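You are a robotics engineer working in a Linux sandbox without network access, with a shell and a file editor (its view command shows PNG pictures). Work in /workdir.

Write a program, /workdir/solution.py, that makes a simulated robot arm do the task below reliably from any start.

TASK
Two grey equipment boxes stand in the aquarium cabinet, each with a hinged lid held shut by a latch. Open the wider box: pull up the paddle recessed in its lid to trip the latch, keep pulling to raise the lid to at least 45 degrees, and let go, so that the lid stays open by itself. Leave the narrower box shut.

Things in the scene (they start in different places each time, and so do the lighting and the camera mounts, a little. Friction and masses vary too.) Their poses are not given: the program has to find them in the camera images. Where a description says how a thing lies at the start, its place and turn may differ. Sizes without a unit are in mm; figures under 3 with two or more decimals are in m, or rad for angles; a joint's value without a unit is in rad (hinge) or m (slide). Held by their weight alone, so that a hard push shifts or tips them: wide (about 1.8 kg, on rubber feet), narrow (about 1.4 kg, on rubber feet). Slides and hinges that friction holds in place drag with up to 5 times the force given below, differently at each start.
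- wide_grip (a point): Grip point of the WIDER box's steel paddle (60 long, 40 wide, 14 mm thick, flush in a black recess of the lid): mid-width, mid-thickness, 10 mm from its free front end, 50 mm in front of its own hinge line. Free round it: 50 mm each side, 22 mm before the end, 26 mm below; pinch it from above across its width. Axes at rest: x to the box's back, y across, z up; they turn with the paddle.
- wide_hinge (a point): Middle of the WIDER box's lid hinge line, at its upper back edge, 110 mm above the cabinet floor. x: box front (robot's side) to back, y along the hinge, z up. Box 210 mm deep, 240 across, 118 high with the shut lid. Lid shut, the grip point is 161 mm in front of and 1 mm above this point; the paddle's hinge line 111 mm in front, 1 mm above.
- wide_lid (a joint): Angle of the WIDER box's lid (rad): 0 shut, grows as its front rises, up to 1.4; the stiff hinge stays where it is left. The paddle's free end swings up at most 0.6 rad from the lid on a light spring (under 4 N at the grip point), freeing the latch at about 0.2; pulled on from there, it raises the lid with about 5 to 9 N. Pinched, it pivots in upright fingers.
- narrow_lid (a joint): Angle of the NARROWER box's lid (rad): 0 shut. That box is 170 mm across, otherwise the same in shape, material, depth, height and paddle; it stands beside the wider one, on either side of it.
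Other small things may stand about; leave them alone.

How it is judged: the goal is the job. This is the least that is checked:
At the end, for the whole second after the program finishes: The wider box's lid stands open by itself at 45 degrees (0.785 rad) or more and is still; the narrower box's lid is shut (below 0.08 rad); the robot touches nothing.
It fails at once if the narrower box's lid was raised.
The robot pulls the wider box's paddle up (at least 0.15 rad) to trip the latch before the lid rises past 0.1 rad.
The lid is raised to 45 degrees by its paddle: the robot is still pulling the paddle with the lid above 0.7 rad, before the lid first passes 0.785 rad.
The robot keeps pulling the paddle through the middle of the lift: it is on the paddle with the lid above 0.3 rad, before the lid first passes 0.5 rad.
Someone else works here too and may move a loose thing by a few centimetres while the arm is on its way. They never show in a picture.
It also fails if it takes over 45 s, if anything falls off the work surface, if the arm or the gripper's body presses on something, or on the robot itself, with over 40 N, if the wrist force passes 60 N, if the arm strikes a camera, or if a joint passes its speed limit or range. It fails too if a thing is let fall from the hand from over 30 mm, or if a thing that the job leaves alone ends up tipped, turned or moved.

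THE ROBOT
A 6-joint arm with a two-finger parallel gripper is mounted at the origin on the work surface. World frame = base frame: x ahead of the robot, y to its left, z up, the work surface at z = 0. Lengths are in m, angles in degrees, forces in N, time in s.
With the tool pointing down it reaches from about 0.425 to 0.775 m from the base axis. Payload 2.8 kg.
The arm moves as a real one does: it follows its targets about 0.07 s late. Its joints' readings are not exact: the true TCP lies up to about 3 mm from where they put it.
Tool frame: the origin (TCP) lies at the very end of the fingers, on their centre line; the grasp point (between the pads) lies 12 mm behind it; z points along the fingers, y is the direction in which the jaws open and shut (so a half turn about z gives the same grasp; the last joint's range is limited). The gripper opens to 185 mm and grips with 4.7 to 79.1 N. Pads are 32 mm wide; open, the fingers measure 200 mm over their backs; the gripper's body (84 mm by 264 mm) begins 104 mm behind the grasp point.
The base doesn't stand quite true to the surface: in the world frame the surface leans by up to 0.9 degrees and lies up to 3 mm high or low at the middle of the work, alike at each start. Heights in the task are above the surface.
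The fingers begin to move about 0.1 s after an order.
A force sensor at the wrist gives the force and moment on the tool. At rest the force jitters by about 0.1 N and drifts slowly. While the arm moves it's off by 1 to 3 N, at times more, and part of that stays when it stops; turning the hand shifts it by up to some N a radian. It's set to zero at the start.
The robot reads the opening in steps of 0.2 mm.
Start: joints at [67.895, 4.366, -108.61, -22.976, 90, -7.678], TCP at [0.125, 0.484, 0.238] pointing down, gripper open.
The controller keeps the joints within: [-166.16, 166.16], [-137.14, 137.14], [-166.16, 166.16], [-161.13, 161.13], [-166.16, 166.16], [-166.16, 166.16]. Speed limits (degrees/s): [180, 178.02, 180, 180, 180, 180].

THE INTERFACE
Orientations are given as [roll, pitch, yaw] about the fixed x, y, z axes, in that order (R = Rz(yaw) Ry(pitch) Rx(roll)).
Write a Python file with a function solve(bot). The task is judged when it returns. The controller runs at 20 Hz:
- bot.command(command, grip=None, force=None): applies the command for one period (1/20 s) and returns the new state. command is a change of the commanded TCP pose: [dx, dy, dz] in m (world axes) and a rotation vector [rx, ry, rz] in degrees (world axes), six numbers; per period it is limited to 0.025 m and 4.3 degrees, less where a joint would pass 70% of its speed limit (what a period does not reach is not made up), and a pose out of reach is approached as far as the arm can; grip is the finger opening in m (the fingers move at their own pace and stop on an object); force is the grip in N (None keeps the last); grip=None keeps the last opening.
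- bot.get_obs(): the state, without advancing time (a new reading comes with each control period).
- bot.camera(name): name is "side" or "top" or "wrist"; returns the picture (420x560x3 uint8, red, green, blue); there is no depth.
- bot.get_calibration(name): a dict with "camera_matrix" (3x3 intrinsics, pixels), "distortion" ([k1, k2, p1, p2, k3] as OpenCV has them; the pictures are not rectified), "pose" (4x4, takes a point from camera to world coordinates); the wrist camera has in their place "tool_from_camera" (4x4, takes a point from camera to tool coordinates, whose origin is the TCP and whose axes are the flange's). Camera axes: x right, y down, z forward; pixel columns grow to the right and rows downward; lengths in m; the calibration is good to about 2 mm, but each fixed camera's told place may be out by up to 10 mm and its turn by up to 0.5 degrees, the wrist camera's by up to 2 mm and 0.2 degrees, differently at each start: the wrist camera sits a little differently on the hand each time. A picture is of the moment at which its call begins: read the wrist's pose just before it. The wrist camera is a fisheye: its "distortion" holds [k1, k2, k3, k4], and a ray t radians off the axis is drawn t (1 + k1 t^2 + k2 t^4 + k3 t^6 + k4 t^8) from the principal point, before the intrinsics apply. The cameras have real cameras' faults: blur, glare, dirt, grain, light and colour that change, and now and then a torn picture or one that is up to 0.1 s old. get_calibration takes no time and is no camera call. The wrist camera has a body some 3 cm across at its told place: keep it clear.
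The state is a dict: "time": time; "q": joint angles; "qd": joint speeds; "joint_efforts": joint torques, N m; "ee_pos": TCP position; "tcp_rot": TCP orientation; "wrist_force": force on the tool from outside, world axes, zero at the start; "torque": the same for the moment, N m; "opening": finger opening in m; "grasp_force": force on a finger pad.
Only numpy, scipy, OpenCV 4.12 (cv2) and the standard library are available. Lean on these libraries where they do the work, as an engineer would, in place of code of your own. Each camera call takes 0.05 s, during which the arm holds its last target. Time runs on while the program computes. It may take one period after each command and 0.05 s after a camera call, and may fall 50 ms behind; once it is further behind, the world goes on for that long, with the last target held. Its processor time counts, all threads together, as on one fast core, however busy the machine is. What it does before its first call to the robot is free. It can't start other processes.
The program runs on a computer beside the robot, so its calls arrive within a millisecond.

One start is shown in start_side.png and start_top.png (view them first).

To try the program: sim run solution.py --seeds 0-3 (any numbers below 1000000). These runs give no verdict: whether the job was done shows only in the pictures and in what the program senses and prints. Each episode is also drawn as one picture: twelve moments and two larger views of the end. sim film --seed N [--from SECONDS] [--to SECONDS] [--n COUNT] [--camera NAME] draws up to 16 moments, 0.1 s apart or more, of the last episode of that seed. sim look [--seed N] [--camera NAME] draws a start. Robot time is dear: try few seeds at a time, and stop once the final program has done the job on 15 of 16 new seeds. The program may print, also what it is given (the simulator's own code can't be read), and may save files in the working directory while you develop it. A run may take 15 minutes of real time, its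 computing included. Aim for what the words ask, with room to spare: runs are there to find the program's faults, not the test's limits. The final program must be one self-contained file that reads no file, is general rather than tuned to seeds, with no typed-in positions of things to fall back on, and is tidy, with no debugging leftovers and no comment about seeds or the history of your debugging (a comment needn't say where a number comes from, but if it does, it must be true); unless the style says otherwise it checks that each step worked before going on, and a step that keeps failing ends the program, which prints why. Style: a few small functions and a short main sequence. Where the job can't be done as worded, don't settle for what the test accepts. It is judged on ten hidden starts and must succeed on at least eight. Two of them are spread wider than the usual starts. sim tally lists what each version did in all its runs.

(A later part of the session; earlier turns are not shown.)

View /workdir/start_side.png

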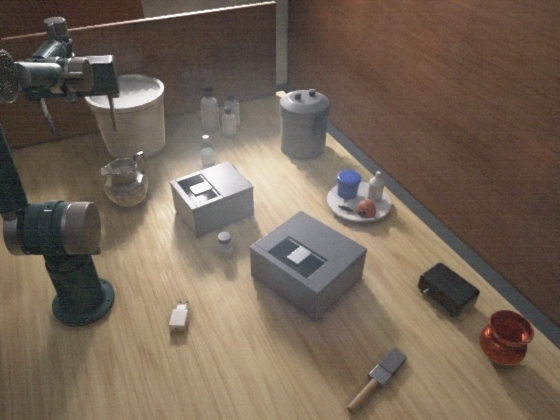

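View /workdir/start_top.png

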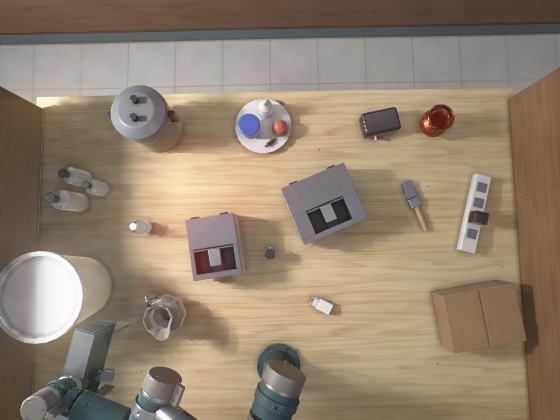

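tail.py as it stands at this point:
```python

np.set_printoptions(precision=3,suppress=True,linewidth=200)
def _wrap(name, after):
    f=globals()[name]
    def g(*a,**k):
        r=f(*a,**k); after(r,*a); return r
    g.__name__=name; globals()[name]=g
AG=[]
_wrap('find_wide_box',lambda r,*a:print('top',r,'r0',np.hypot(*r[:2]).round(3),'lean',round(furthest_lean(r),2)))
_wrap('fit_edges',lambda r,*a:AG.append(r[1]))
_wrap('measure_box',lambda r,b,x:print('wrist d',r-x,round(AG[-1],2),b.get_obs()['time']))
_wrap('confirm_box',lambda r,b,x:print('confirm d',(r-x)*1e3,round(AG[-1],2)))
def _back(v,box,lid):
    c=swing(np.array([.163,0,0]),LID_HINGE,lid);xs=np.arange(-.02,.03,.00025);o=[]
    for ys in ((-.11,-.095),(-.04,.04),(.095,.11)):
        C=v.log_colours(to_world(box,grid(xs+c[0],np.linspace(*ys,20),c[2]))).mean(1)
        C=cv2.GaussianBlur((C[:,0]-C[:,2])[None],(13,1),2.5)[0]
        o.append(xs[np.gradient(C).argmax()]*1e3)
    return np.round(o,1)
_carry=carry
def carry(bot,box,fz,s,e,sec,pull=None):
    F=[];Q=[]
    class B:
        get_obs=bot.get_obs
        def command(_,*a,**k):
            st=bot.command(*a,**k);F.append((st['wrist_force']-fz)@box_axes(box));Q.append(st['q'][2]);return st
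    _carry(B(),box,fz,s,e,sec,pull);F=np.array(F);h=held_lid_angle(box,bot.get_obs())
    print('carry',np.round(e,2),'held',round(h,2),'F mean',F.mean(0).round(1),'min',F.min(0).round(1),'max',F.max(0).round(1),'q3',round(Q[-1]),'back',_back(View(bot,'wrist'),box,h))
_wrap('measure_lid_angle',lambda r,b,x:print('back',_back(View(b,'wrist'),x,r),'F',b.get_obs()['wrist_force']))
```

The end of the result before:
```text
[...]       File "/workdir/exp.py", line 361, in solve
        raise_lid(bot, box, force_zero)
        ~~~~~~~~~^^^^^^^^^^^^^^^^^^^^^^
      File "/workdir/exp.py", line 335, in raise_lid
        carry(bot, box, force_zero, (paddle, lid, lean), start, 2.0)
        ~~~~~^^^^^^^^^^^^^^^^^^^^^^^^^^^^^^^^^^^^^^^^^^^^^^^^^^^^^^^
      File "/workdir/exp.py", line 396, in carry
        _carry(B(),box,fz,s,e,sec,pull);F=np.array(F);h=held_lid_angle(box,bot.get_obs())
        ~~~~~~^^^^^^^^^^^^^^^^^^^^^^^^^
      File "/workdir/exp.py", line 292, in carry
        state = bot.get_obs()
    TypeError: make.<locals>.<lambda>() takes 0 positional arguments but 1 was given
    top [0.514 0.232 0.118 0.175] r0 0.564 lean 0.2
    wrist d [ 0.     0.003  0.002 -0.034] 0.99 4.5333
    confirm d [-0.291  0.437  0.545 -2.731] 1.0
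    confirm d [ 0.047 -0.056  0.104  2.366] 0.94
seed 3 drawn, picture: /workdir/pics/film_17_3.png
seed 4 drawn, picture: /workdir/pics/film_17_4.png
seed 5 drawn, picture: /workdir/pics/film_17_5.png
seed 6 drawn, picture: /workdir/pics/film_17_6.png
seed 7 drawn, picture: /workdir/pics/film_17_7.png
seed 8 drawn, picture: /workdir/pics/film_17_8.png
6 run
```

```bash
cd /workdir; sed -i 's/get_obs=bot.get_obs/get_obs=staticmethod(bot.get_obs)/' tail.py; cat solution.py tail.py > exp.py; sim run exp.py --seeds 4-7 | grep -v confirm\ d
```

```text
seed 4: ran (28.01 s, 0.46 s of it while the program computed)
  peaks (forces smoothed over 0.04 s; joint_speed as a share of its limit): {'wrist_N': 17.04, 'joint_speed': 0.31}
  printed:
    top [ 0.59   0.192  0.118 -0.349] r0 0.62 lean 0.11
    wrist d [ 0.007 -0.002  0.     0.026] 0.99 4.8583
    carry [ 0.6   0.   -0.56] held -0.01 F mean [-2.   0.9 -4.7] min [-5.9 -3.2 -6.9] max [2.1 5.8 2.5] q3 -119 back [-1.7 -2.  -1.2]
    carry [0.6  0.65 0.09] held 0.54 F mean [ -1.2  -0.1 -10.2] min [ -3.6  -4.  -13.1] max [ 6.2  2.7 -4.7] q3 -71 back [-3.  -3.2 -5.7]
    carry [ 0.6   0.54 -0.56] held 0.56 F mean [-5.9  0.2 -1.7] min [-14.8  -3.9 -12.7] max [ 0.6  5.1 12.5] q3 -111 back [-3.7 -4.7 -4.2]
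    carry [0.6  1.19 0.09] held 1.09 F mean [-1.7 -0.2 -9.7] min [ -6.4  -4.7 -15.8] max [ 5.3  5.7 -0.6] q3 -43 back [-1.7 -5.5 -7.5]
    back [-4.5 -3.  -8.2] F [0.686 2.075 0.094]
    The wider box's lid stands open at 60 degrees.
seed 5: ran (28.69 s, 0.44 s of it while the program computed)
  peaks (forces smoothed over 0.04 s; joint_speed as a share of its limit): {'wrist_N': 15.72, 'joint_speed': 0.33}
  printed:
    top [ 0.478 -0.164  0.118 -0.262] r0 0.505 lean 0.33
    wrist d [ 0.006 -0.005  0.002 -0.05 ] 1.0 5.6417
    carry [ 0.6   0.   -0.34] held -0.01 F mean [-1.7  0.2 -5.4] min [-6.5 -4.2 -7.8] max [4.  6.6 0.4] q3 -140 back [-0.5 -2.  -3.5]
    carry [0.6  0.65 0.31] held 0.57 F mean [-0.9  0.1 -9.5] min [ -5.5  -3.7 -11.8] max [ 4.1  4.  -5. ] q3 -74 back [-2.7 -2.7 -4.5]
    carry [ 0.6   0.57 -0.32] held 0.57 F mean [-5.8 -1.  -2.2] min [-13.2  -3.8 -12.9] max [ 0.1  0.4 13.2] q3 -125 back [-2.2 -3.2 -4.5]
    carry [0.6  1.2  0.31] held 1.09 F mean [-2.   0.3 -9.9] min [ -6.8  -4.  -14.5] max [ 7.2  3.1 -2.4] q3 -45 back [-0.7 14.8 -1.2]
    back [-2.  -2.5 -1.5] F [ 1.325 -0.624 -0.007]
    The wider box's lid stands open at 61 degrees.
seed 6: ran (26.91 s, 0.46 s of it while the program computed)
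  peaks (forces smoothed over 0.04 s; joint_speed as a share of its limit): {'wrist_N': 16.54, 'joint_speed': 0.33}
  printed:
    top [0.426 0.248 0.118 0.262] r0 0.493 lean 0.37
    wrist d [0.009 0.003 0.004 0.008] 1.0 4.2083
    carry [ 0.6   0.   -0.31] held 0.0 F mean [-1.7  0.8 -4.8] min [-10.5  -2.9  -7.9] max [ 1.6  6.5 -0.2] q3 -139 back [-1.7 -2.5 -3.5]
    carry [0.6  0.65 0.34] held 0.6 F mean [-0.  -0.1 -9.2] min [ -9.3  -3.3 -13.1] max [ 6.4  3.4 -0.1] q3 -72 back [-2.7 -3.5 -4.5]
    carry [ 0.6   0.6  -0.25] held 0.61 F mean [-6.   0.9 -1.3] min [-14.7  -0.5  -9.8] max [-1.1  3.3 12.5] q3 -121 back [-3.7 -4.2 -5.7]
    carry [0.6  1.2  0.34] held 1.09 F mean [ -2.5  -0.  -10. ] min [ -4.   -4.3 -15.5] max [3.5 2.6 1. ] q3 -46 back [-4.  -5.  -3.2]
    back [-5.7 -4.  -7.5] F [ 0.738 -1.111  0.073]
    The wider box's lid stands open at 58 degrees.
seed 7: ran (28.85 s, 0.4 s of it while the program computed)
  peaks (forces smoothed over 0.04 s; joint_speed as a share of its limit): {'wrist_N': 17.69, 'joint_speed': 0.33}
  printed:
    top [ 0.438 -0.248  0.118 -0.087] r0 0.503 lean 0.36
    wrist d [ 0.    -0.     0.005 -0.009] 1.0 5.8
    carry [ 0.6  0.  -0.3] held -0.0 F mean [-1.6  0.  -5.3] min [-8.9 -2.8 -7.7] max [ 1.8  2.1 -0.9] q3 -138 back [-2.  -2.5 -3.2]
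    carry [0.6  0.65 0.35] held 0.57 F mean [-0.7  0.1 -9.7] min [-10.9  -3.5 -12.4] max [5.4 2.8 0.6] q3 -76 back [-2.7 -3.5 -4.2]
    carry [ 0.6   0.57 -0.28] held 0.56 F mean [-6.1 -0.  -1. ] min [-13.1  -4.   -9.2] max [-0.1  6.7 14.8] q3 -123 back [-3.5 -4.5 -6. ]
    carry [0.6  1.2  0.35] held 1.08 F mean [ -2.2   0.2 -10.4] min [ -5.9  -3.6 -14.9] max [ 3.9  3.3 -1.6] q3 -49 back [0.5 0.  0. ]
    back [-1.  -0.5 -2.5] F [-0.125 -1.27  -0.11 ]
    The wider box's lid stands open at 58 degrees.
seed 4 drawn, picture: /workdir/pics/film_21_4.png
seed 5 drawn, picture: /workdir/pics/film_21_5.png
seed 6 drawn, picture: /workdir/pics/film_21_6.png
seed 7 drawn, picture: /workdir/pics/film_21_7.png
4 run
```

View /workdir/pics/film_21_6.png

View /workdir/pics/film_21_4.png

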